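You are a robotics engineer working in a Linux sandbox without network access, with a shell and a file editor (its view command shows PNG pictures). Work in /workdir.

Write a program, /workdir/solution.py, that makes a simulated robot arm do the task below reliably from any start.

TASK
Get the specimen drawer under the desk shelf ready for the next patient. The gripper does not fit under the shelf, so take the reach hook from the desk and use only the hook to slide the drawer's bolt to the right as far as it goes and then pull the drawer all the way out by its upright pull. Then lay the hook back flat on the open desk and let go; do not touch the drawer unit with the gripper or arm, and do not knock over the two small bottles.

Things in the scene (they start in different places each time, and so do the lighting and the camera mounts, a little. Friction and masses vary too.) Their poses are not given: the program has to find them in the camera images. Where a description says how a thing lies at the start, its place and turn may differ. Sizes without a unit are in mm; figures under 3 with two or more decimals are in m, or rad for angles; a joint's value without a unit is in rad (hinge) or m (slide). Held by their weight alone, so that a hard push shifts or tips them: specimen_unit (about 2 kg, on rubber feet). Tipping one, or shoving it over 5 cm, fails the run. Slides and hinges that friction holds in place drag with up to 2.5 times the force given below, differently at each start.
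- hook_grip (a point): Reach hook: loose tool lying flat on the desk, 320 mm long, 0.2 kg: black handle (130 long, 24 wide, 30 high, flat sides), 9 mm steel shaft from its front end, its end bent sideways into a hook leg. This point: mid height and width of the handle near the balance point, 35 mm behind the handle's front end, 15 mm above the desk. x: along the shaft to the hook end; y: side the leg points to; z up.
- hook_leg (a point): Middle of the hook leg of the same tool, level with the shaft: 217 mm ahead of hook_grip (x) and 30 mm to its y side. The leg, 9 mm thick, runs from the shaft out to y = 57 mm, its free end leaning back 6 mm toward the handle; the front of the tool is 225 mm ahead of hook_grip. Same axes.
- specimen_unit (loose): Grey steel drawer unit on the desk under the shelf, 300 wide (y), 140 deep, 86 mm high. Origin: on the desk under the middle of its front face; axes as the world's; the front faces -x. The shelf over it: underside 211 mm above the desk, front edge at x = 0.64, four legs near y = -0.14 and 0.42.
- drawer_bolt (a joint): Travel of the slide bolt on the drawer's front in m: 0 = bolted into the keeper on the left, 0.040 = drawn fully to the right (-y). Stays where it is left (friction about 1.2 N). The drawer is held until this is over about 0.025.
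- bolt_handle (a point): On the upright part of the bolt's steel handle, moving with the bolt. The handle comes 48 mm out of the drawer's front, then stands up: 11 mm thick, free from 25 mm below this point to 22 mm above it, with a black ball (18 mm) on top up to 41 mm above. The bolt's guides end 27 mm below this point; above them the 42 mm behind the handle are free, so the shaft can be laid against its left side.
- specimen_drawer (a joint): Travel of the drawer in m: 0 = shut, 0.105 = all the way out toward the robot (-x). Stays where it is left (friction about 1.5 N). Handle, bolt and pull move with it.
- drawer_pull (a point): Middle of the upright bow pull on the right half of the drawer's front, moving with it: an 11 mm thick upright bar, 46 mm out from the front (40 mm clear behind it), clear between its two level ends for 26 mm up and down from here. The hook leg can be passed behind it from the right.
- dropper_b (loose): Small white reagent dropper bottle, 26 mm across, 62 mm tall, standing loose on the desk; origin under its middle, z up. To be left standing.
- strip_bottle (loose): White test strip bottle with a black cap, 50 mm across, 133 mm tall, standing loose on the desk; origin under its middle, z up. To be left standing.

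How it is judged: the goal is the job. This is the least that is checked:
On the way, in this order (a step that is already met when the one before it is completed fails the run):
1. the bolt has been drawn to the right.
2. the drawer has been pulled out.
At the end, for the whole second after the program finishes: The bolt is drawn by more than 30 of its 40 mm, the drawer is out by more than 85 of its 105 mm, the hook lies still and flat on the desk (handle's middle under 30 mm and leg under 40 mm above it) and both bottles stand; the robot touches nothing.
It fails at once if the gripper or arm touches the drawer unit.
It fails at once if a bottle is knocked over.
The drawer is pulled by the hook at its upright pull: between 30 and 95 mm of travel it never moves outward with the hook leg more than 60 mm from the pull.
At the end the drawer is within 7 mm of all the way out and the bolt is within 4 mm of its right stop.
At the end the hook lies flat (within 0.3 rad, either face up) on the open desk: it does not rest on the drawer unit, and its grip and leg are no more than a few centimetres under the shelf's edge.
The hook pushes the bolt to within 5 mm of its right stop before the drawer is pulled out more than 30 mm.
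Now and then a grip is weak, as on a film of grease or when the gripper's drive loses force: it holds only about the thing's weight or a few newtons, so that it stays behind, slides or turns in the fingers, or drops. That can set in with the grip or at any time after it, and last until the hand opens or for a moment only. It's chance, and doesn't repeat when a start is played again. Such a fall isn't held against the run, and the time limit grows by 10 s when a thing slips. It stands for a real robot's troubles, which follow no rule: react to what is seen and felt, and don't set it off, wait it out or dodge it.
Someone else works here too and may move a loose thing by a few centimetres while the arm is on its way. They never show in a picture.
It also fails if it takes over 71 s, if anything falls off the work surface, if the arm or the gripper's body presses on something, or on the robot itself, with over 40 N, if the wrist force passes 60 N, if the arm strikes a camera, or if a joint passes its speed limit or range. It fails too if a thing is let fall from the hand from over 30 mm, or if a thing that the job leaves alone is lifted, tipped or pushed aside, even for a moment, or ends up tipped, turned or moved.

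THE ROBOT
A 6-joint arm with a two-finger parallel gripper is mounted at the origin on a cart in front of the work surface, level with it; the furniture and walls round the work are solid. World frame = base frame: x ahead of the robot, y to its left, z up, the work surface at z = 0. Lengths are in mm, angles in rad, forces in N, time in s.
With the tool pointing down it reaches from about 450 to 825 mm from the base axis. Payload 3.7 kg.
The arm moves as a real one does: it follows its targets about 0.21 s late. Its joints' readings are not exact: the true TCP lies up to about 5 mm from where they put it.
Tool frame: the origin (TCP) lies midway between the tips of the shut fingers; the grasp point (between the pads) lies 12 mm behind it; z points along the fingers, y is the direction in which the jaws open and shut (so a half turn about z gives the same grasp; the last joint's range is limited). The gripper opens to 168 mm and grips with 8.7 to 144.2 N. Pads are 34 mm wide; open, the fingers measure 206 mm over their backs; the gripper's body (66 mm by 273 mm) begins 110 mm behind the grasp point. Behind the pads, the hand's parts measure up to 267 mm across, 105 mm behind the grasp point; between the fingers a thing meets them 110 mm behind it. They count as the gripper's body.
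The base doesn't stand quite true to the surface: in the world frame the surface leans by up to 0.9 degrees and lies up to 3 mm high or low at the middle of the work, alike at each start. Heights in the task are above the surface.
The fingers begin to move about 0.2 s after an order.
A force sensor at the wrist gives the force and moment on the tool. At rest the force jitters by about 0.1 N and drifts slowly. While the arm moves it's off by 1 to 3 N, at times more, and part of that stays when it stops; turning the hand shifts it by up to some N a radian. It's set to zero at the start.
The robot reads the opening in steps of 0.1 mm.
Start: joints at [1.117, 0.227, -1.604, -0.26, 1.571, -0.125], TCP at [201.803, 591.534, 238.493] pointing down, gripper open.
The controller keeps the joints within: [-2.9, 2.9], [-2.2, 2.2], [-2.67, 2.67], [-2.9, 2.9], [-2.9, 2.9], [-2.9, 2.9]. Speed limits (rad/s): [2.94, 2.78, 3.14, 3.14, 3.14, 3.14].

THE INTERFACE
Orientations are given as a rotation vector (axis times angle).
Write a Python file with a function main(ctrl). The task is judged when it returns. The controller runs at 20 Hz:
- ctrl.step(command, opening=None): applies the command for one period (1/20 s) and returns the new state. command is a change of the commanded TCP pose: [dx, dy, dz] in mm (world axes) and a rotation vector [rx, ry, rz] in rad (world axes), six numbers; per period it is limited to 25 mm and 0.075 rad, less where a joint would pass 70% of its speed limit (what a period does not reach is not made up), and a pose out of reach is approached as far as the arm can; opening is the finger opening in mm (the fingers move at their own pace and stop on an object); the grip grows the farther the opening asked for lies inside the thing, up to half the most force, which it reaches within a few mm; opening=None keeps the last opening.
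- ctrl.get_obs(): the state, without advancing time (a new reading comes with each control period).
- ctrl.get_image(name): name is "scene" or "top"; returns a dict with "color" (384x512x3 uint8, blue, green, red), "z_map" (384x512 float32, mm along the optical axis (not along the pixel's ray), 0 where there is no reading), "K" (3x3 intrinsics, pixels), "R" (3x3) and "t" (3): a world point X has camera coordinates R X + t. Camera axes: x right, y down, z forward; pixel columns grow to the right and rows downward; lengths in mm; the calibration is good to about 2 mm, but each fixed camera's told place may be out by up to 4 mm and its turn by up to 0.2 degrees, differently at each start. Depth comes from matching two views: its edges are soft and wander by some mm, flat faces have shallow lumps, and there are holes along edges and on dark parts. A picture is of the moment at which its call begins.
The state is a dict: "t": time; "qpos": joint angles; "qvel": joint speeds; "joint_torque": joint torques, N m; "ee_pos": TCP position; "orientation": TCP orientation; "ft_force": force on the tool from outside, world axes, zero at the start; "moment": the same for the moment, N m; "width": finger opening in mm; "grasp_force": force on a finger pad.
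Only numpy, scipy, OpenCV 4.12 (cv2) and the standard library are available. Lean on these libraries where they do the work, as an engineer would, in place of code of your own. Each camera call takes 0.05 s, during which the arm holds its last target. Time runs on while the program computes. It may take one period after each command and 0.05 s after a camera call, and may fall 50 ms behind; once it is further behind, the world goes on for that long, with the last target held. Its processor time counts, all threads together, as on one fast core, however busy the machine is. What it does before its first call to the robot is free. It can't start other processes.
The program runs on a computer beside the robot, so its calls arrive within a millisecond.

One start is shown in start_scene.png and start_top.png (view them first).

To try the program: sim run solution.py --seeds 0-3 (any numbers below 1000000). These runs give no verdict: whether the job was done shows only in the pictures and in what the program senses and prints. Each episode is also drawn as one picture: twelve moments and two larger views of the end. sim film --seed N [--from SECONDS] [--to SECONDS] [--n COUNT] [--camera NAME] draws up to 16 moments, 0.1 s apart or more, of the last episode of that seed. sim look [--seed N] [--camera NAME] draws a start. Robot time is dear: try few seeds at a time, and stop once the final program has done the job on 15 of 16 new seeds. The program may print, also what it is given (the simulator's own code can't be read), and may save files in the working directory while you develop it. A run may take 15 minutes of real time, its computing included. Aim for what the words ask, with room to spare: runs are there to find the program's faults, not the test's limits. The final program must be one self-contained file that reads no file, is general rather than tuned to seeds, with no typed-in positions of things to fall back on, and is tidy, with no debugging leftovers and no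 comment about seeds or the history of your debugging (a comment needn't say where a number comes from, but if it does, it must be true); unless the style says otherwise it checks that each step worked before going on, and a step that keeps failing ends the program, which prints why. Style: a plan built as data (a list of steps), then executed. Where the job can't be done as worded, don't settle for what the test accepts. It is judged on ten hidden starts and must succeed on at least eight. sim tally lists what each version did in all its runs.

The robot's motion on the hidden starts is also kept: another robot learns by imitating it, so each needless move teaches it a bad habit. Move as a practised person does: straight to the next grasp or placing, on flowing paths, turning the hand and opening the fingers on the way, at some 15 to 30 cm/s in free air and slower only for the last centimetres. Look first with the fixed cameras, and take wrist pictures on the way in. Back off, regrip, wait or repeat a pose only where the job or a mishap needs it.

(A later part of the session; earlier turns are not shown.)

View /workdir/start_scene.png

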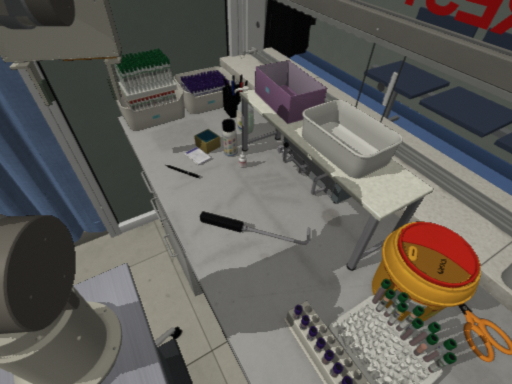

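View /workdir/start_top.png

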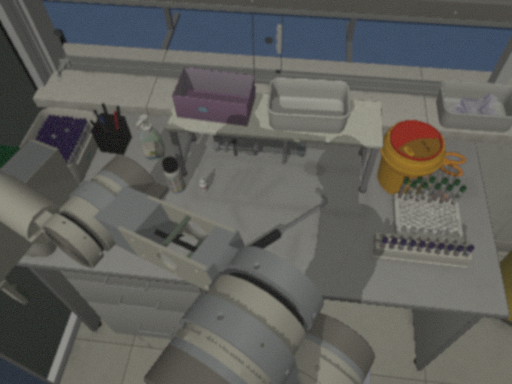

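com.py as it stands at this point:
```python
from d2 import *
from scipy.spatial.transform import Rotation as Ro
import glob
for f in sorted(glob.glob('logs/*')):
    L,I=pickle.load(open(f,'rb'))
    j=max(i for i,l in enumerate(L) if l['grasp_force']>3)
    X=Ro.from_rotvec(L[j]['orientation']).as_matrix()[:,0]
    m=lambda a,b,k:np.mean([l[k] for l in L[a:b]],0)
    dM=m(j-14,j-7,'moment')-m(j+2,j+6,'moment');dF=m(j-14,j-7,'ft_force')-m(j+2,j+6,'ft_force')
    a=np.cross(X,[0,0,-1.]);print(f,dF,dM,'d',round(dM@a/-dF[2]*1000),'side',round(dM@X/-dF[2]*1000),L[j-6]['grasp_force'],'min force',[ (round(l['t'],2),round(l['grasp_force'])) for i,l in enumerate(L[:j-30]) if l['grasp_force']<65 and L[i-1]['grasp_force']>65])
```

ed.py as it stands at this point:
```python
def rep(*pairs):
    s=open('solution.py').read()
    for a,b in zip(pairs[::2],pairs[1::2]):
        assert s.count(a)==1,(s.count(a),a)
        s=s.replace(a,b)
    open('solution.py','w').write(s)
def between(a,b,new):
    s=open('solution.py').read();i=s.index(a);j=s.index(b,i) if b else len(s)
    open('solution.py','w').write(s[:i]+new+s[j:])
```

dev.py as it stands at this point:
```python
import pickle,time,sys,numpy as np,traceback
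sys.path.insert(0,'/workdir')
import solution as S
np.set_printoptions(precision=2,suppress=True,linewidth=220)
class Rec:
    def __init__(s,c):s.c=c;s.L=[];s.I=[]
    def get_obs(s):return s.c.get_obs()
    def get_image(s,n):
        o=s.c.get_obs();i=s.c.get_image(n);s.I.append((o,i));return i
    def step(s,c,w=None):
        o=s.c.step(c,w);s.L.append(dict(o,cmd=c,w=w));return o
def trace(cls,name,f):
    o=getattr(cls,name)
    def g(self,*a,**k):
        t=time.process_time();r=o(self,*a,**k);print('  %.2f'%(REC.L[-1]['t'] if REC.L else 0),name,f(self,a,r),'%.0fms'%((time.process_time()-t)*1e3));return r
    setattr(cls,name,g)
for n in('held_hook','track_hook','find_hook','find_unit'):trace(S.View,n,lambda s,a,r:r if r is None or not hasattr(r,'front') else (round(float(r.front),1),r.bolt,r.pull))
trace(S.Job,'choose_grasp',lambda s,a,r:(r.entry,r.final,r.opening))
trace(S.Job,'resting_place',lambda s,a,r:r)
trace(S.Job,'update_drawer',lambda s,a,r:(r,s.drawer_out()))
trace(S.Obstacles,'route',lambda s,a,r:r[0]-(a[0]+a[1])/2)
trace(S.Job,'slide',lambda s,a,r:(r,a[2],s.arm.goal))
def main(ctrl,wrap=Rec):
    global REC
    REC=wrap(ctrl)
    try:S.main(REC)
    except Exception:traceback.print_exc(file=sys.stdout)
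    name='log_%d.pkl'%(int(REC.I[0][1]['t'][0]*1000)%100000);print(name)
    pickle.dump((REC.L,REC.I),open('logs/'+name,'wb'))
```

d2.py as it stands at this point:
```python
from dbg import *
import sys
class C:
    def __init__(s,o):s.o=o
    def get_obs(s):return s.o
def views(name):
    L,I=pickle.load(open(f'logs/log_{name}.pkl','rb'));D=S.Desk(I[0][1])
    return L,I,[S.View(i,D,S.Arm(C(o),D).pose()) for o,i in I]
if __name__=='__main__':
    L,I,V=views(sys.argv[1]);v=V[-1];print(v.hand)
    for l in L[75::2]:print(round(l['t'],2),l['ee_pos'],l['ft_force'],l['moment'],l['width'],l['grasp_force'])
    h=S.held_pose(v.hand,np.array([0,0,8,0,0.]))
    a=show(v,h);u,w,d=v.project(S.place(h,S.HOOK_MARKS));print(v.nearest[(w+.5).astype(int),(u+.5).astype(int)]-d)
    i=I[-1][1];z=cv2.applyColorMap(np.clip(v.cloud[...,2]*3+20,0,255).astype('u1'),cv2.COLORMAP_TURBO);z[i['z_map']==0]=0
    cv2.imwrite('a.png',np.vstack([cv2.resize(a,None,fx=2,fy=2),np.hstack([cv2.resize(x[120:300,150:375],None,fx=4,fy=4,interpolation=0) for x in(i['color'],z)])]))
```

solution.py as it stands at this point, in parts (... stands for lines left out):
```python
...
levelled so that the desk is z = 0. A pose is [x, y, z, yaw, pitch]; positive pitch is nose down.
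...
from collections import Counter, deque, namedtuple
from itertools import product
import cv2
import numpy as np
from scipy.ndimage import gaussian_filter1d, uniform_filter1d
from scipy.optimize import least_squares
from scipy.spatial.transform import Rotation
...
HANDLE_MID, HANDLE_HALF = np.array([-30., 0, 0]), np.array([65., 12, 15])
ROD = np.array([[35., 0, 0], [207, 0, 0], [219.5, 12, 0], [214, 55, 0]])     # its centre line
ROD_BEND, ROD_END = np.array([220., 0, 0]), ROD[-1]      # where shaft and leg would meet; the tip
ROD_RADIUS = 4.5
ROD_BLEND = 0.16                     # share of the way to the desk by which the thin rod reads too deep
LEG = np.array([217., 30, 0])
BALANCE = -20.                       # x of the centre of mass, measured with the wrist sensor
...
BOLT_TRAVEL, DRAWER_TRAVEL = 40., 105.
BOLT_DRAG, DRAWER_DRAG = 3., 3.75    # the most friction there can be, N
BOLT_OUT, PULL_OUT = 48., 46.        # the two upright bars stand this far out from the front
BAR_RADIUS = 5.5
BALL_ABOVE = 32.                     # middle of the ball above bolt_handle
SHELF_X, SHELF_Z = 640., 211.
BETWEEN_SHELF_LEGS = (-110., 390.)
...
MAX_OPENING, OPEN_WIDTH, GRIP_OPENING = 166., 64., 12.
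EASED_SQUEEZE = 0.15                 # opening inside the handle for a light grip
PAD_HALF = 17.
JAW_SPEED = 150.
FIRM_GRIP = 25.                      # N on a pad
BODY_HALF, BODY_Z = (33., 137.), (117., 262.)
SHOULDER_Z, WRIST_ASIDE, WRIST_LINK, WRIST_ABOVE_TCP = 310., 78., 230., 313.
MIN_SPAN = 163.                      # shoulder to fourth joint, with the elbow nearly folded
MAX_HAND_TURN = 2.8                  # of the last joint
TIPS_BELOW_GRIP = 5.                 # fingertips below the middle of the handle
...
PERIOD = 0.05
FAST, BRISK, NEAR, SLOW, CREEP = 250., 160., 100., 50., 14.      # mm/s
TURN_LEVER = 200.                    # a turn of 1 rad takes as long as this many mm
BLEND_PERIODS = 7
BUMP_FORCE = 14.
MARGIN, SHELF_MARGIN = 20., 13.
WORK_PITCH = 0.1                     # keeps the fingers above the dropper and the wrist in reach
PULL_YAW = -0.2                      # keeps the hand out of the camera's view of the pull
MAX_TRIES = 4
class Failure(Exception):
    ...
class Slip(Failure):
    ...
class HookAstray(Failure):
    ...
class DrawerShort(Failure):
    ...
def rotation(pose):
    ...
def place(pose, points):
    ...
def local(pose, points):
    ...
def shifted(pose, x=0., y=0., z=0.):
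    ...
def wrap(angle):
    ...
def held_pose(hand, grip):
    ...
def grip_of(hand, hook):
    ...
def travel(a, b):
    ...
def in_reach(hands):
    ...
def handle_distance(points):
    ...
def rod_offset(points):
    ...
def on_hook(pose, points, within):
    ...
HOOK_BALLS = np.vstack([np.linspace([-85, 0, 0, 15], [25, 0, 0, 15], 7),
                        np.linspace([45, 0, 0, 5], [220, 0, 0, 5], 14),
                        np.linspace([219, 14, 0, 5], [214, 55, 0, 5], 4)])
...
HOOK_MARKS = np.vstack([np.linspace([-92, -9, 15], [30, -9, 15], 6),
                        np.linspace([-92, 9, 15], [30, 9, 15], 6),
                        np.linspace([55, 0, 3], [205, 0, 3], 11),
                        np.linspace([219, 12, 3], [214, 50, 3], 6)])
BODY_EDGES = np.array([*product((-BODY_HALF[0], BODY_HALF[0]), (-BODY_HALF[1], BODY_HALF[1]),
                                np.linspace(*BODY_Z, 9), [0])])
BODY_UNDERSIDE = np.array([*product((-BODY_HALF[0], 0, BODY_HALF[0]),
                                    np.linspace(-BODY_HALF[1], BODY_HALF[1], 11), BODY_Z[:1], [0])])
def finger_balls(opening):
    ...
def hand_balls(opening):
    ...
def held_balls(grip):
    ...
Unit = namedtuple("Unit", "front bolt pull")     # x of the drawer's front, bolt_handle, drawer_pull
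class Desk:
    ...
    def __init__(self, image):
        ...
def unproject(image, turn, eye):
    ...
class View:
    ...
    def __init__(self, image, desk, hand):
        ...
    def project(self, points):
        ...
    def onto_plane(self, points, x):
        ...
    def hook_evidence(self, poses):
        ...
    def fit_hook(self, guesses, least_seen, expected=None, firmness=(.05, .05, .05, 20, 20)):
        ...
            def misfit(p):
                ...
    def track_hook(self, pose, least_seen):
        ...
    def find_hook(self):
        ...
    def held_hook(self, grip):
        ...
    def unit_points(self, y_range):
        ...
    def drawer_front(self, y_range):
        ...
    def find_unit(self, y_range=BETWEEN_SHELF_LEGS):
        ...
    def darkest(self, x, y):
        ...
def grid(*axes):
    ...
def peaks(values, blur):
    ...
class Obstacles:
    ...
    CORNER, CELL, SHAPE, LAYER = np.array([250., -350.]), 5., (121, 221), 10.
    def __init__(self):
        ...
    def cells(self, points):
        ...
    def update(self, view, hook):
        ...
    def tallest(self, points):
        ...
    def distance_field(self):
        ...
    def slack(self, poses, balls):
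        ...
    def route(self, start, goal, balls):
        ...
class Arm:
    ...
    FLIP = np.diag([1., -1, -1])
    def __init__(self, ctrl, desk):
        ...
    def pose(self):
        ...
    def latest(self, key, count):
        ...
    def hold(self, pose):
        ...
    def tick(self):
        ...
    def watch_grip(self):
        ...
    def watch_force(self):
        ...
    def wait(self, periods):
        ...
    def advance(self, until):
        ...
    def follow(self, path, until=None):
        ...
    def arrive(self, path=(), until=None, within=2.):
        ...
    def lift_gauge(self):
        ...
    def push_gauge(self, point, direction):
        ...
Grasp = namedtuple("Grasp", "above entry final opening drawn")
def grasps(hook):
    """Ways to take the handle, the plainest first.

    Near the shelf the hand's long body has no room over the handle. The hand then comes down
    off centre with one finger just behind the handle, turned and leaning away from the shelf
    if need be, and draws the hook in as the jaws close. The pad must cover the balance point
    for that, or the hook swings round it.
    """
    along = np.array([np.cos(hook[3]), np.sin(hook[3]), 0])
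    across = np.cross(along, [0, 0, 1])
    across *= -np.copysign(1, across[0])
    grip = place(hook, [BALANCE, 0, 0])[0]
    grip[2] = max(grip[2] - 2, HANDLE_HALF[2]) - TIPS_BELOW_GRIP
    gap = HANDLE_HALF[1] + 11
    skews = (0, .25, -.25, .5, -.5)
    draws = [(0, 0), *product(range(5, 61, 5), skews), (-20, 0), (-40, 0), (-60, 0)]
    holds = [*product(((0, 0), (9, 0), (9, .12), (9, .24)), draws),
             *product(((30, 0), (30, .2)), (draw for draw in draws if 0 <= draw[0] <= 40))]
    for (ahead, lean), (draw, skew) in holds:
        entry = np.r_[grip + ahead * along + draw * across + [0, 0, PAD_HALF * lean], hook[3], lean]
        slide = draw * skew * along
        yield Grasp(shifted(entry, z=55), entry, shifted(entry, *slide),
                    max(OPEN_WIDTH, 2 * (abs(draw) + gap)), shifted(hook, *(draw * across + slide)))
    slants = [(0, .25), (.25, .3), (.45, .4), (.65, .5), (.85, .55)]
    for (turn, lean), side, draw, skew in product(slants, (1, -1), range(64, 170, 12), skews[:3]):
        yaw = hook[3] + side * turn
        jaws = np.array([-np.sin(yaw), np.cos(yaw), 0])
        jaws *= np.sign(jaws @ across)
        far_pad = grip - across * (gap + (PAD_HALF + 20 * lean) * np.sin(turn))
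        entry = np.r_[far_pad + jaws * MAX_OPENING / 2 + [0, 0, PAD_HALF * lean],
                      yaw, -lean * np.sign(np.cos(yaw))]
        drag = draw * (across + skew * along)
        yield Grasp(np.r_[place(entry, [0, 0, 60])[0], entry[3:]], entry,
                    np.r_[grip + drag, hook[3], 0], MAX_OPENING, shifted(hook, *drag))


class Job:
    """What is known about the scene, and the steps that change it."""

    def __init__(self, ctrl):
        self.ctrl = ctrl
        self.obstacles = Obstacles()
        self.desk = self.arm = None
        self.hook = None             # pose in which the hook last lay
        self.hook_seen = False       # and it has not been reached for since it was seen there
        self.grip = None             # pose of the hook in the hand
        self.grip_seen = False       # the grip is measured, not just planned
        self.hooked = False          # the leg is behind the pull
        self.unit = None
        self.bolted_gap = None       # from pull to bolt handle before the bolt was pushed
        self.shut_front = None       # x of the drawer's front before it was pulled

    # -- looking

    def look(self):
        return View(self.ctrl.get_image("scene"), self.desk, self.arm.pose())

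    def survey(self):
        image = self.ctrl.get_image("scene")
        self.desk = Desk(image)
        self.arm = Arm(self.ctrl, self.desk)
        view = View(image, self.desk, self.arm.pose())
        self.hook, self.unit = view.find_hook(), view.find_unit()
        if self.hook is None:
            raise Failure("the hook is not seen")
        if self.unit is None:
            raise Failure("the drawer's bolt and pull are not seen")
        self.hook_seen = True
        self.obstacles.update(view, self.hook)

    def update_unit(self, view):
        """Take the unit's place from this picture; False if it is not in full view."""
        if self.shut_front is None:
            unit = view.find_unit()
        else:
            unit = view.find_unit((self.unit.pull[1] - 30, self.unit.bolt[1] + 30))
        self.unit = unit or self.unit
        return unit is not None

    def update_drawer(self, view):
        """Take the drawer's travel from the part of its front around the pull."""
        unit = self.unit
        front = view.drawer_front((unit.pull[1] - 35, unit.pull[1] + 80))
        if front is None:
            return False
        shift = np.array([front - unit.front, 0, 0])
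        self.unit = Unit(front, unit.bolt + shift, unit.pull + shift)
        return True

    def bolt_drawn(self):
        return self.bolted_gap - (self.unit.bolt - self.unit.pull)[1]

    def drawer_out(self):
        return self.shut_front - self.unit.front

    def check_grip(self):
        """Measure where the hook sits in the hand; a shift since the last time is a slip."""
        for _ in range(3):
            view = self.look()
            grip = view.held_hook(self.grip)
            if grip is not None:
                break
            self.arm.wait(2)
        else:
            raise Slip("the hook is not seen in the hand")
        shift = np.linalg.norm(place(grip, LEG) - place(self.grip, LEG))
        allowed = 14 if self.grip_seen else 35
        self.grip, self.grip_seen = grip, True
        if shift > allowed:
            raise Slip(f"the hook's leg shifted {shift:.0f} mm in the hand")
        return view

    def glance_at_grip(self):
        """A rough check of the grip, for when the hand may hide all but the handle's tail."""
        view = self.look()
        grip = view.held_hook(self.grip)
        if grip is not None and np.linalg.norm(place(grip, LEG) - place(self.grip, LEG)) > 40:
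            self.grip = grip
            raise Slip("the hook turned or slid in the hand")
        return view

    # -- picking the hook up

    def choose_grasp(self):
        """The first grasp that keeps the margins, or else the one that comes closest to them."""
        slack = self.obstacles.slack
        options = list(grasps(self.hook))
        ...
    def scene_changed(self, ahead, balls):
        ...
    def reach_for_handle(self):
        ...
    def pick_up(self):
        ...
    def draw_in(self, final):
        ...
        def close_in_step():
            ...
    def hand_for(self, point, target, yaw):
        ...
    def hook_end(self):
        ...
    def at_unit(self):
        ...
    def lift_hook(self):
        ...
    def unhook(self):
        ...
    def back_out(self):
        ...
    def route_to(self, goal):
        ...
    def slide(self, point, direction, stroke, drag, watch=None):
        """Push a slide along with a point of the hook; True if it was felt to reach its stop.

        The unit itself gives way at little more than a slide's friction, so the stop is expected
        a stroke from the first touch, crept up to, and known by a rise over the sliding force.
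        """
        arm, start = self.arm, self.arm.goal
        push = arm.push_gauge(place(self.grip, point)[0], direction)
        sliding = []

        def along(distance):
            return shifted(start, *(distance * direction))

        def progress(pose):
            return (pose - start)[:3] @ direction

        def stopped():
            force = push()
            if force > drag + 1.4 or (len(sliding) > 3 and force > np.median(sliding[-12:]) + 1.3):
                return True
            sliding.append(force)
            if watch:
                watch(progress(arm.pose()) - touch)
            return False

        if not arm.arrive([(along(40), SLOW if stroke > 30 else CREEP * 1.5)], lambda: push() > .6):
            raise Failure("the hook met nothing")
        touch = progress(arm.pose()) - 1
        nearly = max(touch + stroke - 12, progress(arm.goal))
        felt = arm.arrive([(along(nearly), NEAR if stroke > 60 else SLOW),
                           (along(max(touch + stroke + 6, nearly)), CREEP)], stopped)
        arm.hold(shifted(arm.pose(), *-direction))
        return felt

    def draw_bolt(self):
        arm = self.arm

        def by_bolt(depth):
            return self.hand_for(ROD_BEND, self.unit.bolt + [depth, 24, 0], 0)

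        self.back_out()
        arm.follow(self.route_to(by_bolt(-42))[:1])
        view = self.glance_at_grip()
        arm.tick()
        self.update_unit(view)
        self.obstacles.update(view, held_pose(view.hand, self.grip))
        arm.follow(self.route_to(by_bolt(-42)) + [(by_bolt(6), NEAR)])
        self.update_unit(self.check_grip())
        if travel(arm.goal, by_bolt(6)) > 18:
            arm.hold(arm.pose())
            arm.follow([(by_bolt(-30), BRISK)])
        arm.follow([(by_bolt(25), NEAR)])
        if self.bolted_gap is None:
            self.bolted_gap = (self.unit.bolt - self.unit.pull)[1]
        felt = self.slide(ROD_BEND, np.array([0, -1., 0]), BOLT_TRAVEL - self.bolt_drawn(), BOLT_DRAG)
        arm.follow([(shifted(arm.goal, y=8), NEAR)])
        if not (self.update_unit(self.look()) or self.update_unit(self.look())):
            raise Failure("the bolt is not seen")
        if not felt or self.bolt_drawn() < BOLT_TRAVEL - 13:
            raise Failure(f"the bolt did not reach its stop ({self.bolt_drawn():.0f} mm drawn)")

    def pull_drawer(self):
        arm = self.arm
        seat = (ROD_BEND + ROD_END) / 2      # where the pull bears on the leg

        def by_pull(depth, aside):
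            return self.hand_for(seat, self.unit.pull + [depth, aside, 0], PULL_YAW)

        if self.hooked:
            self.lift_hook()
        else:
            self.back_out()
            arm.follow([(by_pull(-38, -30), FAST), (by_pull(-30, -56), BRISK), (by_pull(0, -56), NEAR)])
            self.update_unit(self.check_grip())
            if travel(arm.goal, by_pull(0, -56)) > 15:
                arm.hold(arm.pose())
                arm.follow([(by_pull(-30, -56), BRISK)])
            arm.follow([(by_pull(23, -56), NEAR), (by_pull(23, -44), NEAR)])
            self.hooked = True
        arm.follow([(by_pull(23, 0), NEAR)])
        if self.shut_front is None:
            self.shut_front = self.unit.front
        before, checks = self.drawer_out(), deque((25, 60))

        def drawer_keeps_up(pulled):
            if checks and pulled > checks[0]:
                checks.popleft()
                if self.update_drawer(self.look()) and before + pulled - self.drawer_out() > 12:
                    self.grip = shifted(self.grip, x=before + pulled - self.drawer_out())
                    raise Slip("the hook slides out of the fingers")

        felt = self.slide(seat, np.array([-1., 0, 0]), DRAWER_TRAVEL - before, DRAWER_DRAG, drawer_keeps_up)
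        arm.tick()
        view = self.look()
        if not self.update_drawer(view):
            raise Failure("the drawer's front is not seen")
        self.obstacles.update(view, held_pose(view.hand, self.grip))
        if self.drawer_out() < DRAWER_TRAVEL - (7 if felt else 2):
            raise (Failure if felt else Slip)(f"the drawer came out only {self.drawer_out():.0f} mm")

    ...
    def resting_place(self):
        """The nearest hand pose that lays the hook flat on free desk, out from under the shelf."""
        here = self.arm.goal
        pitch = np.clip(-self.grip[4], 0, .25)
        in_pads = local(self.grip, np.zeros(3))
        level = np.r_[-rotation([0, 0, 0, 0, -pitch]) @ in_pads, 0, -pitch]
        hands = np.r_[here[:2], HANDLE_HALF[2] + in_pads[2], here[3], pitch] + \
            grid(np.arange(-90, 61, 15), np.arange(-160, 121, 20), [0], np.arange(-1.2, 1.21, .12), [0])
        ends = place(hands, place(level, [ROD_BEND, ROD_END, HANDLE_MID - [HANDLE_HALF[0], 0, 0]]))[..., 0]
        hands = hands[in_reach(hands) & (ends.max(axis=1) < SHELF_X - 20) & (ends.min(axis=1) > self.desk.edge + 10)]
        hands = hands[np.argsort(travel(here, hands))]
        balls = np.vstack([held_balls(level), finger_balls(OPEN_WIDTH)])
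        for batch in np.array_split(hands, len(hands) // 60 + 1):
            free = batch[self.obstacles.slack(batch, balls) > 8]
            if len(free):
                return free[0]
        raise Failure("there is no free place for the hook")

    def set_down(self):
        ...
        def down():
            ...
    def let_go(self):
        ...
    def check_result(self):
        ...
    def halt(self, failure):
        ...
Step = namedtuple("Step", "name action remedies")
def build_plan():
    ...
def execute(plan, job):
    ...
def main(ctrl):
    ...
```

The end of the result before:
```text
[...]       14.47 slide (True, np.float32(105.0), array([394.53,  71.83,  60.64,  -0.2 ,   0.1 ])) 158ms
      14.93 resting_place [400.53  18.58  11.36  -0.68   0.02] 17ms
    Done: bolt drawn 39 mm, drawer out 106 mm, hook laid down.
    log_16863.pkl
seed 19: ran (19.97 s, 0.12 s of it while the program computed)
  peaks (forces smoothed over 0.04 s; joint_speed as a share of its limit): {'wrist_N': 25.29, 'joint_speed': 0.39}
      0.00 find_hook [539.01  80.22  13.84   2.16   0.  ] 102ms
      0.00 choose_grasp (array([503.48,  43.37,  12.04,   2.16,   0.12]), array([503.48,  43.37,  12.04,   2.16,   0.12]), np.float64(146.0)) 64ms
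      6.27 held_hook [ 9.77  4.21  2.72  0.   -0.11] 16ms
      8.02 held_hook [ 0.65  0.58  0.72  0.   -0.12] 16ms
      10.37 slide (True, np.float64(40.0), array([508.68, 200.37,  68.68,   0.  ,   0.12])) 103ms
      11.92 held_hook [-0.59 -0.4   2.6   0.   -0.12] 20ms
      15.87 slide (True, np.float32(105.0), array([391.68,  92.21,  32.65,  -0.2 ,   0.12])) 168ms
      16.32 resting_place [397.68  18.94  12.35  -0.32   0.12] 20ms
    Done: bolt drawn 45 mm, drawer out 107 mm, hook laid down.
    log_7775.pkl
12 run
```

```bash
cd /workdir; python3 com.py | sed 's/.*min force//' | tr '\n' ' '; python3 - <<'E'
from ed import *
between('    def glance_at_grip','    # -- picking','')
rep('''        view = self.glance_at_grip()
        arm.tick()
''','''        view = self.look()
''',
'''"""Push a slide along with a point of the hook; True if it was felt to reach its stop.
''','''"""Push a slide along with a point of the hook: was its stop felt, and after how far?
''','''        arm.hold(shifted(arm.pose(), *-direction))
        return felt
''','''        arm.hold(shifted(arm.pose(), *-direction))
        return felt, progress(arm.pose()) - touch
''','''        felt = self.slide(ROD_BEND, np.array([0, -1., 0]), BOLT_TRAVEL - self.bolt_drawn(), BOLT_DRAG)
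        arm.follow([(shifted(arm.goal, y=8), NEAR)])
        if not (self.update_unit(self.look()) or self.update_unit(self.look())):
            raise Failure("the bolt is not seen")
''','''        right = np.array([0, -1., 0])
        felt, pushed = self.slide(ROD_BEND, right, BOLT_TRAVEL - self.bolt_drawn(), BOLT_DRAG)
        arm.follow([(shifted(arm.goal, y=8), NEAR)])
        if not self.update_unit(self.look()):
            self.unit = self.unit._replace(bolt=self.unit.bolt + pushed * right)
''','''        felt = self.slide(seat, np.array([-1., 0, 0]), DRAWER_TRAVEL - before, DRAWER_DRAG, drawer_keeps_up)
''','''        felt, pulled = self.slide(seat, np.array([-1., 0, 0]), DRAWER_TRAVEL - before, DRAWER_DRAG,
                                  drawer_keeps_up)
''','''        if not self.update_drawer(view):
            raise Failure("the drawer's front is not seen")
''','''        if not self.update_drawer(view):
            self.move_drawer(self.shut_front - before - pulled)
''')
between('        unit = self.unit\n        front = view.drawer_front','    def bolt_drawn','''        front = view.drawer_front((self.unit.pull[1] - 35, self.unit.pull[1] + 80))
        if front is not None:
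            self.move_drawer(front)
        return front is not None

    def move_drawer(self, front):
        shift = np.array([front - self.unit.front, 0, 0])
        self.unit = Unit(front, self.unit.bolt + shift, self.unit.pull + shift)

''')
rep("hands = hands[np.argsort(travel(here, hands))]","hands = hands[np.argsort(travel(here, hands) + np.maximum(-hands[:, 1], 0))]     # keep in view")
E
cat > inj.py <<'E'
import sys;sys.path.insert(0,'/workdir')
import dev,numpy as np,solution as S
# scenario picked from the camera position so that parallel seeds get different ones
TABLE={23012:('drop','carry'),4653:('drop','bolt'),9116:('drop','pull'),4859:('weak','pull'),6383:('weak','lift'),19714:('drop','lay'),13237:('drop','cross'),18149:('weak','bolt')}
J=[]
oi=S.Job.__init__
def ni(s,c):oi(s,c);J.append(s)
S.Job.__init__=ni
class Inj(dev.Rec):
    t0=None;over=False
    def step(s,c,w=None):
        kind,when=TABLE.get(int(s.I[0][1]['t'][0]*1000)%100000,(None,None));j=J[0];a=j.arm;p=a.pose()
        if s.t0 is None and a.holding:
            go={'lift':p[2]>20,'carry':p[2]>55,'bolt':j.bolted_gap is not None and p[1]<j.unit.bolt[1]-5,'cross':j.bolted_gap is not None and p[3]<-.1,
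                'pull':j.shut_front is not None and p[0]<455,'lay':j.shut_front is not None and not j.hooked and p[0]<430,None:False}[when]
            if go:s.t0=a.obs['t'];print('INJECT',kind,when,s.t0)
        if s.t0 is not None and kind=='drop' and a.obs['t']<s.t0+.3:w=26
        o=super().step(c,w)
        if s.t0 is not None and kind=='weak' and not s.over:
            if o['width']>27:s.over=True
            o=dict(o,grasp_force=min(o['grasp_force'],3.))
        return o
def main(ctrl):dev.main(ctrl,Inj)
E
rm logs/*; sim run inj.py --seeds 0,1,2,3,4,7,10 | grep -v "route\|find_unit\|printed" | cut -c1-170
```

```text
 [(6.54, 54)] seed 0: ran (21.53 s, 0.08 s of it while the program computed)
  peaks (forces smoothed over 0.04 s; joint_speed as a share of its limit): {'wrist_N': 24.63, 'joint_speed': 0.39}
      0.00 find_hook [440.04  39.42  14.25   1.18   0.  ] 72ms
      0.00 choose_grasp (array([432.47,  20.91,  10.  ,   1.18,   0.  ]), array([432.47,  20.91,  10.  ,   1.18,   0.  ]), 64.0) 52ms
      1.38 track_hook [439.03  39.69  14.1    1.18   0.  ] 36ms
      2.73 track_hook [439.91  37.92  14.83   1.18   0.  ] 24ms
      3.08 track_hook [439.81  39.47  14.44   1.17  -0.01] 28ms
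    INJECT drop carry 5.4333
    Trying again to draw the bolt: the grip gave way.
    Trying again to lay the hook down: the hook left the fingers.
      6.38 track_hook [433.37 183.57  15.44   0.64  -0.01] 32ms
      6.38 choose_grasp (array([417.28, 171.69,  10.  ,   0.64,   0.  ]), array([417.28, 171.69,  10.  ,   0.64,   0.  ]), 64.0) 55ms
      6.58 track_hook [434.99 181.93  14.13   0.66  -0.01] 40ms
      6.83 track_hook [433.64 182.54  14.76   0.64  -0.02] 41ms
      7.18 track_hook [434.61 182.8   15.38   0.65  -0.01] 28ms
      9.88 held_hook [17.66 -3.27  1.46  0.   -0.  ] 20ms
      12.08 slide ((True, np.float64(37.72055472620565)), np.float64(40.0), array([503.54, 229.1 ,  92.46,   0.  ,   0.1 ])) 83ms
      13.58 held_hook [18.91 -2.61  1.65  0.   -0.  ] 15ms
      15.38 update_drawer (True, np.float32(27.686646)) 4ms
      15.78 update_drawer (True, np.float32(61.973083)) 4ms
      17.03 slide ((True, np.float64(105.58971697575174)), np.float32(105.0), array([387.82, 121.72,  68.11,  -0.2 ,   0.1 ])) 179ms
      17.08 update_drawer (True, np.float32(104.253845)) 1ms
      17.48 resting_place [393.82  68.47  13.44  -0.56   0.  ] 26ms
      20.18 track_hook [409.33  55.34  14.56  -0.54   0.01] 37ms
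    Done: bolt drawn 31 mm, drawer out 104 mm, hook laid down.
    log_23012.pkl
seed 1: ran (30.45 s, 0.35 s of it while the program computed)
  peaks (forces smoothed over 0.04 s; joint_speed as a share of its limit): {'wrist_N': 7.78, 'joint_speed': 0.4}
      0.00 find_hook [494.61 101.49  15.39   1.08   0.01] 175ms
      0.00 choose_grasp (array([485.22,  83.84,  10.  ,   1.08,   0.  ]), array([485.22,  83.84,  10.  ,   1.08,   0.  ]), 64.0) 48ms
      1.41 track_hook [495.19 100.38  15.04   1.09   0.01] 30ms
      2.71 track_hook [494.52 100.03  15.23   1.09  -0.  ] 31ms
      3.06 track_hook [490.9  102.42  15.61   1.04  -0.  ] 32ms
      6.11 held_hook [13.45 -0.57  5.39  0.   -0.02] 16ms
    INJECT drop bolt 8.0583
    Trying again to draw the bolt: the grip gave way.
      8.51 held_hook None 56ms
    Trying again to lay the hook down: the hook left the fingers.
      9.01 track_hook [509.15 143.13  10.34   0.21  -0.01] 28ms
      9.01 choose_grasp (array([489.6 , 138.94,  10.  ,   0.21,   0.  ]), array([489.6 , 138.94,  10.  ,   0.21,   0.  ]), 64.0) 52ms
      9.16 track_hook [518.78 143.71  10.1    0.22  -0.01] 30ms
      9.36 track_hook [516.14 144.29  10.33   0.21  -0.01] 36ms
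      9.71 track_hook [503.36 138.05  10.33   0.13  -0.01] 26ms
    Trying again to pick up the hook: the fingers closed to 30 mm, not on the handle.
      13.26 track_hook None 28ms
      14.16 find_hook [518.98 144.24  10.45   0.21  -0.01] 103ms
      14.16 choose_grasp (array([499.42, 140.05,  10.  ,   0.21,   0.  ]), array([499.42, 140.05,  10.  ,   0.21,   0.  ]), 64.0) 47ms
      14.51 track_hook [518.22 144.07   9.94   0.21  -0.01] 31ms
      14.86 track_hook [515.44 142.86  10.33   0.22  -0.01] 24ms
      15.21 track_hook [516.27 143.62  10.4    0.21  -0.02] 38ms
    Trying again to pick up the hook: the fingers closed to 30 mm, not on the handle.
      18.76 track_hook None 36ms
      19.71 find_hook [514.91 143.34  10.08   0.21  -0.01] 139ms
      19.71 choose_grasp (array([495.35, 139.17,  10.  ,   0.21,   0.  ]), array([495.35, 139.17,  10.  ,   0.21,   0.  ]), 64.0) 54ms
      20.08 track_hook [516.11 143.65  10.33   0.21  -0.01] 30ms
      20.43 track_hook [512.25 142.46  10.39   0.21  -0.01] 41ms
      20.78 track_hook [509.57 142.13  10.49   0.2   -0.02] 31ms
    Trying again to pick up the hook: the fingers closed to 30 mm, not on the handle.
      24.33 track_hook None 28ms
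      25.28 find_hook [513.08 142.5   10.26   0.21  -0.01] 129ms
      25.28 choose_grasp (array([493.51, 138.39,  10.  ,   0.21,   0.  ]), array([493.51, 138.39,  10.  ,   0.21,   0.  ]), 64.0) 48ms
      25.65 track_hook [514.21 142.94  10.42   0.2   -0.01] 32ms
      26.00 track_hook [513.3  142.3    9.76   0.21  -0.01] 36ms
      26.35 track_hook [513.22 142.54   9.78   0.21  -0.01] 24ms
    Stopped: could not pick up the hook: the fingers closed to 30 mm, not on the handle.
    log_4653.pkl
seed 2: ran (22.47 s, 0.12 s of it while the program computed)
  peaks (forces smoothed over 0.04 s; joint_speed as a share of its limit): {'wrist_N': 13.42, 'joint_speed': 0.29}; upsets: ['reach_hook was moved 19 mm at 2.5 s']
      0.00 find_hook [424.79  38.36  13.88   0.37   0.  ] 114ms
      0.00 choose_grasp (array([406.11,  31.22,  10.  ,   0.37,   0.  ]), array([406.11,  31.22,  10.  ,   0.37,   0.  ]), 64.0) 51ms
      1.42 track_hook [424.15  38.4   14.32   0.37   0.01] 36ms
      2.77 track_hook [440.34  27.71  13.73   0.37  -0.  ] 36ms
      2.87 choose_grasp (array([421.68,  20.53,  10.  ,   0.37,   0.  ]), array([421.68,  20.53,  10.  ,   0.37,   0.  ]), 64.0) 56ms
      3.12 track_hook [438.79  27.97  14.75   0.38  -0.  ] 28ms
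      6.12 held_hook [16.18  5.29  3.47  0.   -0.01] 16ms
      8.47 slide ((True, np.float64(39.88057426851083)), np.float64(40.0), array([502.44, 201.66,  89.16,   0.  ,   0.1 ])) 106ms
      9.97 held_hook [18.18  4.83  4.27  0.   -0.  ] 16ms
      11.82 update_drawer (True, np.float32(28.325012)) 0ms
    INJECT drop pull 11.9167
      12.22 update_drawer (True, np.float32(54.58545)) 4ms
    Trying again to pull the drawer out: the grip gave way.
    Trying again to lay the hook down: the hook left the fingers.
      13.42 track_hook [464.47 101.08  15.69  -0.16  -0.03] 36ms
      13.42 choose_grasp (array([444.74, 104.32,  10.  ,  -0.16,   0.  ]), array([444.74, 104.32,  10.  ,  -0.16,   0.  ]), 64.0) 55ms
      13.57 track_hook [457.88 103.42  15.48  -0.17  -0.02] 33ms
      13.77 track_hook [478.8  100.34  16.5   -0.17  -0.01] 28ms
      14.12 track_hook [482.15  99.32  17.79  -0.17  -0.02] 24ms
      16.87 update_drawer (True, np.float32(81.85144)) 0ms
      17.97 slide ((True, np.float64(48.92335248704239)), np.float32(49.9093), array([391.82, 101.95,  54.11,  -0.2 ,   0.1 ])) 119ms
      18.02 update_drawer (True, np.float32(105.99841)) 0ms
      18.42 resting_place [397.82  48.83  10.56  -0.68   0.02] 23ms
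      21.12 track_hook [405.67  45.45  14.58  -0.67  -0.01] 35ms
    Done: bolt drawn 41 mm, drawer out 106 mm, hook laid down.
    log_9116.pkl
seed 3: ran (26.05 s, 0.1 s of it while the program computed)
  peaks (forces smoothed over 0.04 s; joint_speed as a share of its limit): {'wrist_N': 24.36, 'joint_speed': 0.4}; upsets: ['reach_hook was moved 25 mm at 2.0 s']
      0.00 find_hook [461.96  56.87  15.17   0.84   0.  ] 98ms
      0.00 choose_grasp (array([448.57,  42.01,  10.  ,   0.84,   0.  ]), array([448.57,  42.01,  10.  ,   0.84,   0.  ]), 64.0) 48ms
      1.40 track_hook [463.81  57.65  15.18   0.85   0.01] 28ms
      2.75 track_hook [452.89  80.77  13.65   0.85  -0.  ] 24ms
      2.85 choose_grasp (array([439.74,  65.7 ,  10.  ,   0.85,   0.  ]), array([439.74,  65.7 ,  10.  ,   0.85,   0.  ]), 64.0) 44ms
      3.20 track_hook [457.05  78.2   12.92   0.91   0.02] 38ms
      6.10 held_hook [11.32 -0.13  3.96  0.   -0.02] 13ms
      8.80 slide ((True, np.float64(37.64687087555984)), np.float64(40.0), array([498.56, 158.27,  84.65,   0.  ,   0.1 ])) 93ms
      10.30 held_hook [12.86  0.18  4.4   0.   -0.01] 12ms
      12.15 update_drawer (True, np.float32(25.462708)) 0ms
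    INJECT weak pull 12.25
    Trying again to pull the drawer out: the grip gave way.
      13.15 held_hook [14.16  0.77  4.35  0.   -0.01] 12ms
      13.15 resting_place [400.24  17.94  10.75  -0.68   0.01] 12ms
      15.80 track_hook [412.64   9.65  14.8   -0.67  -0.  ] 32ms
      15.80 choose_grasp (array([409.42,  37.75,  10.  ,  -0.67,   0.  ]), array([409.42,  37.75,  10.  ,  -0.67,   0.  ]), np.float64(86.0)) 48ms
      16.20 track_hook [412.11   9.13  14.25  -0.67  -0.  ] 43ms
      18.70 held_hook [18.87 -0.11  4.95  0.   -0.01] 40ms
      20.80 update_drawer (True, np.float32(94.133545)) 0ms
      21.60 slide ((True, np.float64(36.23267184912885)), np.float32(35.64746), array([372.92,  50.32,  62.15,  -0.2 ,   0.1 ])) 111ms
      21.65 update_drawer (True, np.float32(106.20624)) 0ms
      22.05 resting_place [408.92  17.03  10.21  -0.8    0.01] 20ms
      24.70 track_hook [425.4    2.98  14.48  -0.8   -0.  ] 31ms
    Done: bolt drawn 37 mm, drawer out 107 mm, hook laid down.
    log_4859.pkl
seed 4: ran (26.53 s, 0.23 s of it while the program computed)
  peaks (forces smoothed over 0.04 s; joint_speed as a share of its limit): {'wrist_N': 26.88, 'joint_speed': 0.46}
      0.00 find_hook [519.18  30.49  15.52   2.13   0.01] 163ms
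      0.00 choose_grasp (array([491.68, -10.36,  10.  ,   2.13,   0.  ]), array([491.68, -10.36,  10.  ,   2.13,   0.  ]), np.float64(136.0)) 51ms
      1.59 track_hook [520.02  30.35  14.96   2.14   0.  ] 31ms
      3.09 track_hook [518.26  33.05  14.94   2.12   0.01] 34ms
      3.44 track_hook [519.43  31.49  15.45   2.13   0.01] 24ms
    INJECT weak lift 5.6917
    Trying again to draw the bolt: the grip gave way.
      6.14 held_hook None 67ms
      6.14 resting_place [465.86  28.7    9.53   1.75   0.  ] 12ms
      8.39 track_hook None 31ms
      9.69 find_hook [458.82  49.32  14.7    1.76   0.  ] 160ms
      9.69 choose_grasp (array([462.56,  29.67,  10.  ,   1.76,   0.  ]), array([462.56,  29.67,  10.  ,   1.76,   0.  ]), 64.0) 64ms
      10.23 track_hook [459.38  47.59  14.78   1.76  -0.  ] 32ms
      10.73 track_hook [460.79  47.08  14.74   1.77   0.  ] 29ms
      11.08 track_hook [457.35  45.85  14.81   1.81  -0.01] 28ms
      14.63 held_hook [8.88 2.83 2.72 0.   0.  ] 16ms
      17.18 slide ((True, np.float64(35.571316826331156)), np.float64(40.0), array([509.81, 150.44,  89.38,   0.  ,   0.1 ])) 87ms
      18.68 held_hook [ 8.91  0.65  3.7   0.   -0.01] 21ms
      20.58 update_drawer (True, np.float32(24.738647)) 4ms
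      21.03 update_drawer (True, np.float32(64.40039)) 0ms
      22.23 slide ((True, np.float64(104.91584577171454)), np.float32(105.0), array([391.39,  41.24,  58.38,  -0.2 ,   0.1 ])) 209ms
      22.28 update_drawer (True, np.float32(105.0802)) 5ms
      22.68 resting_place [397.39   8.06  11.42  -0.56   0.01] 21ms
      25.18 track_hook [406.84   1.53  13.89  -0.55  -0.  ] 44ms
    Done: bolt drawn 35 mm, drawer out 106 mm, hook laid down.
    log_6383.pkl
seed 7: ran (16.36 s, 0.11 s of it while the program computed)
  peaks (forces smoothed over 0.04 s; joint_speed as a share of its limit): {'wrist_N': 8.54, 'joint_speed': 0.39}
      0.00 find_hook [425.68  32.45  14.86   0.91   0.  ] 95ms
      0.00 choose_grasp (array([413.4 ,  16.67,  10.  ,   0.91,   0.  ]), array([413.4 ,  16.67,  10.  ,   0.91,   0.  ]), 64.0) 60ms
      1.41 track_hook [425.9   32.04  15.19   0.9    0.  ] 31ms
      2.76 track_hook [427.08  34.18  15.64   0.9   -0.  ] 25ms
      3.11 track_hook [422.3   35.47  14.09   1.01   0.01] 32ms
      6.36 held_hook [20.55 -1.06  2.52  0.   -0.  ] 16ms
      8.46 slide ((True, np.float64(36.2758500063681)), np.float64(40.0), array([492.64, 223.02,  91.  ,   0.  ,   0.1 ])) 89ms
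      9.96 held_hook [15.78 -0.58  1.67  0.   -0.01] 31ms
      11.86 update_drawer (True, np.float32(26.338196)) 4ms
      12.31 update_drawer (True, np.float32(64.91461)) 3ms
      13.51 slide ((True, np.float64(104.97286525494843)), np.float32(105.0), array([379.67, 115.91,  68.66,  -0.2 ,   0.1 ])) 191ms
      13.56 update_drawer (True, np.float32(105.39984)) 0ms
      13.96 resting_place [385.67 102.72  13.49  -0.44   0.01] 31ms
    INJECT drop lay 13.9583
      15.01 track_hook [399.34  71.48  15.02  -0.2    0.  ] 28ms
    Done: bolt drawn 36 mm, drawer out 106 mm, hook laid down.
    log_19714.pkl
seed 10: ran (38.56 s, 0.16 s of it while the program computed)
  peaks (forces smoothed over 0.04 s; joint_speed as a share of its limit): {'wrist_N': 24.21, 'joint_speed': 0.41}
      0.00 find_hook [531.11 -89.27  14.38   1.96   0.  ] 76ms
      0.00 choose_grasp (array([494.92, -93.12,  13.4 ,   1.96,   0.2 ]), array([494.92, -93.12,  13.4 ,   1.96,   0.2 ]), np.float64(116.0)) 99ms
      1.70 track_hook [531.43 -89.17  15.01   1.95   0.  ] 28ms
      3.35 track_hook [530.75 -86.73  14.6    1.97   0.  ] 41ms
      3.70 track_hook [529.32 -83.44  15.26   1.97  -0.02] 32ms
      8.15 held_hook [-26.58   2.15  -2.48   0.    -0.23] 22ms
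      10.75 slide ((True, np.float64(40.596940844657354)), np.float64(40.0), array([543.36, 166.88,  66.03,   0.  ,   0.23])) 92ms
      12.30 held_hook [-23.21   3.1   -3.75   0.    -0.19] 18ms
      14.10 update_drawer (True, np.float32(24.302551)) 0ms
      14.55 update_drawer (True, np.float32(64.468506)) 3ms
      15.80 slide ((True, np.float64(105.477131288392)), np.float32(105.0), array([422.86,  48.99,  49.44,  -0.2 ,   0.19])) 202ms
      15.85 update_drawer (True, np.float32(105.60663)) 0ms
      16.25 resting_place [413.86  15.79  14.32  -0.44   0.19] 25ms
      18.70 track_hook [393.51  29.87  15.38  -0.43  -0.  ] 32ms
    Trying again to check the result: the drawer is out only -22 mm.
      18.70 choose_grasp (array([383.52,  34.46,  12.04,  -0.43,   0.12]), array([383.52,  34.46,  12.04,  -0.43,   0.12]), 64.0) 63ms
      18.80 track_hook [392.45  29.61  13.84  -0.43  -0.01] 37ms
      18.95 track_hook [392.04  29.39  14.84  -0.43  -0.  ] 38ms
      19.30 track_hook [393.08  29.31  14.53  -0.43  -0.  ] 36ms
      21.55 held_hook [11.95  3.83  2.12  0.   -0.18] 20ms
      22.70 slide ((True, np.float64(2.7835870353568453)), np.float32(127.407776), array([526.77,  14.62,  34.16,  -0.2 ,   0.18])) 22ms
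      22.75 update_drawer (False, np.float32(-22.407776)) 0ms
    Trying again to pull the drawer out: the drawer came out only -20 mm.
      23.65 update_drawer (True, np.float32(0.758728)) 0ms
      24.05 update_drawer (True, np.float32(-0.6704712)) 4ms
    Trying again to pull the drawer out: the hook slides out of the fingers.
      24.70 held_hook [22.09  3.83 -0.57  0.   -0.12] 16ms
      24.70 resting_place [374.19  -0.84  18.23  -0.32   0.12] 20ms
      27.35 track_hook [385.87  -0.26  14.61  -0.31  -0.01] 36ms
      27.35 update_drawer (True, np.float32(103.93402)) 4ms
      27.35 choose_grasp (array([375.41,   3.13,  12.04,  -0.31,   0.12]), array([375.41,   3.13,  12.04,  -0.31,   0.12]), 64.0) 77ms
      27.65 track_hook [386.    -0.22  14.1   -0.32  -0.  ] 39ms
      29.70 held_hook [10.24  5.    3.55  0.   -0.14] 20ms
    Trying again to pull the drawer out: the hook met nothing.
      34.30 slide ((False, np.float64(5.291730262381179)), np.float32(1.065979), array([390.67,  22.76,  31.79,  -0.2 ,   0.14])) 60ms
      34.35 update_drawer (True, np.float32(104.21088)) 0ms
      34.75 resting_place [381.67   9.51  12.87  -0.44   0.14] 30ms
      37.15 track_hook [392.42   8.6   14.29  -0.43  -0.01] 45ms
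    Done: bolt drawn 49 mm, drawer out 103 mm, hook laid down.
    log_11379.pkl
seed 0 drawn, picture: /workdir/pics/film_53_0.png
seed 1 drawn, picture: /workdir/pics/film_53_1.png
seed 2 drawn, picture: /workdir/pics/film_53_2.png
seed 3 drawn, picture: /workdir/pics/film_53_3.png
seed 4 drawn, picture: /workdir/pics/film_53_4.png
seed 7 drawn, picture: /workdir/pics/film_53_7.png
seed 10 drawn, picture: /workdir/pics/film_53_10.png
7 run
numpy/_core/fromnumeric.py:3860: RuntimeWarning: Mean of empty slice.
  return _methods._mean(a, axis=axis, dtype=dtype,
numpy/_core/_methods.py:144: RuntimeWarning: invalid value encountered in scalar divide
  ret = ret.dtype.type(ret / rcount)
Traceback (most recent call last):
  File "/workdir/com.py", line 10, in <module>
    a=np.cross(X,[0,0,-1.]);print(f,dF,dM,'d',round(dM@a/-dF[2]*1000),'side',round(dM@X/-dF[2]*1000),L[j-6]['grasp_force'],'min force',[ (round(l['t'],2),round(l['grasp_force'])) for i,l in enumerate(L[:j-30]) if l['grasp_force']<65 and L[i-1]['grasp_force']>65])
                                              ~~~~~^^^^^^^^^^^^^^^^^^
ValueError: cannot convert float NaN to integer
```

```bash
cd /workdir; sim film --seed 1 --from 7.9 --to 14.2 --n 12; sim tally; cat > d4.py <<'E'
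from d2 import *
L,I,V=views('4653');j=[k for k,(o,i) in enumerate(I) if 13.9<o['t']<14.3][0];v=V[j];h=v.find_hook()
cv2.imwrite('a.png',np.vstack([cv2.resize(I[j][1]['color'][120:270,150:375],None,fx=4,fy=4,interpolation=cv2.INTER_CUBIC),show(v,h)]))
E
python3 d4.py
```

View /workdir/a.png

```text
picture: /workdir/pics/part_2_1.png
version 1, grab.py: 6 runs, on seeds 0-5; peak wrist force 0 N, highest fall 0 mm
version 2, probe.py: 1 runs, on seeds 0; peak wrist force 1 N, highest fall 0 mm
version 3, grab.py: 14 runs, on seeds 6-19; peak wrist force 0 N, highest fall 0 mm
version 4, dev.py: 3 runs, on seeds 0; peak wrist force 58 N, highest fall 0 mm
version 5, dev.py: 1 runs, on seeds 0; peak wrist force 8 N, highest fall 0 mm
version 6, dev.py: 21 runs, on seeds 0-19; peak wrist force 35 N, highest fall 0 mm
version 7, inj.py: 7 runs, on seeds 0-4,7,10; peak wrist force 27 N, highest fall 40 mm
The program as it stands hasn't run.
```

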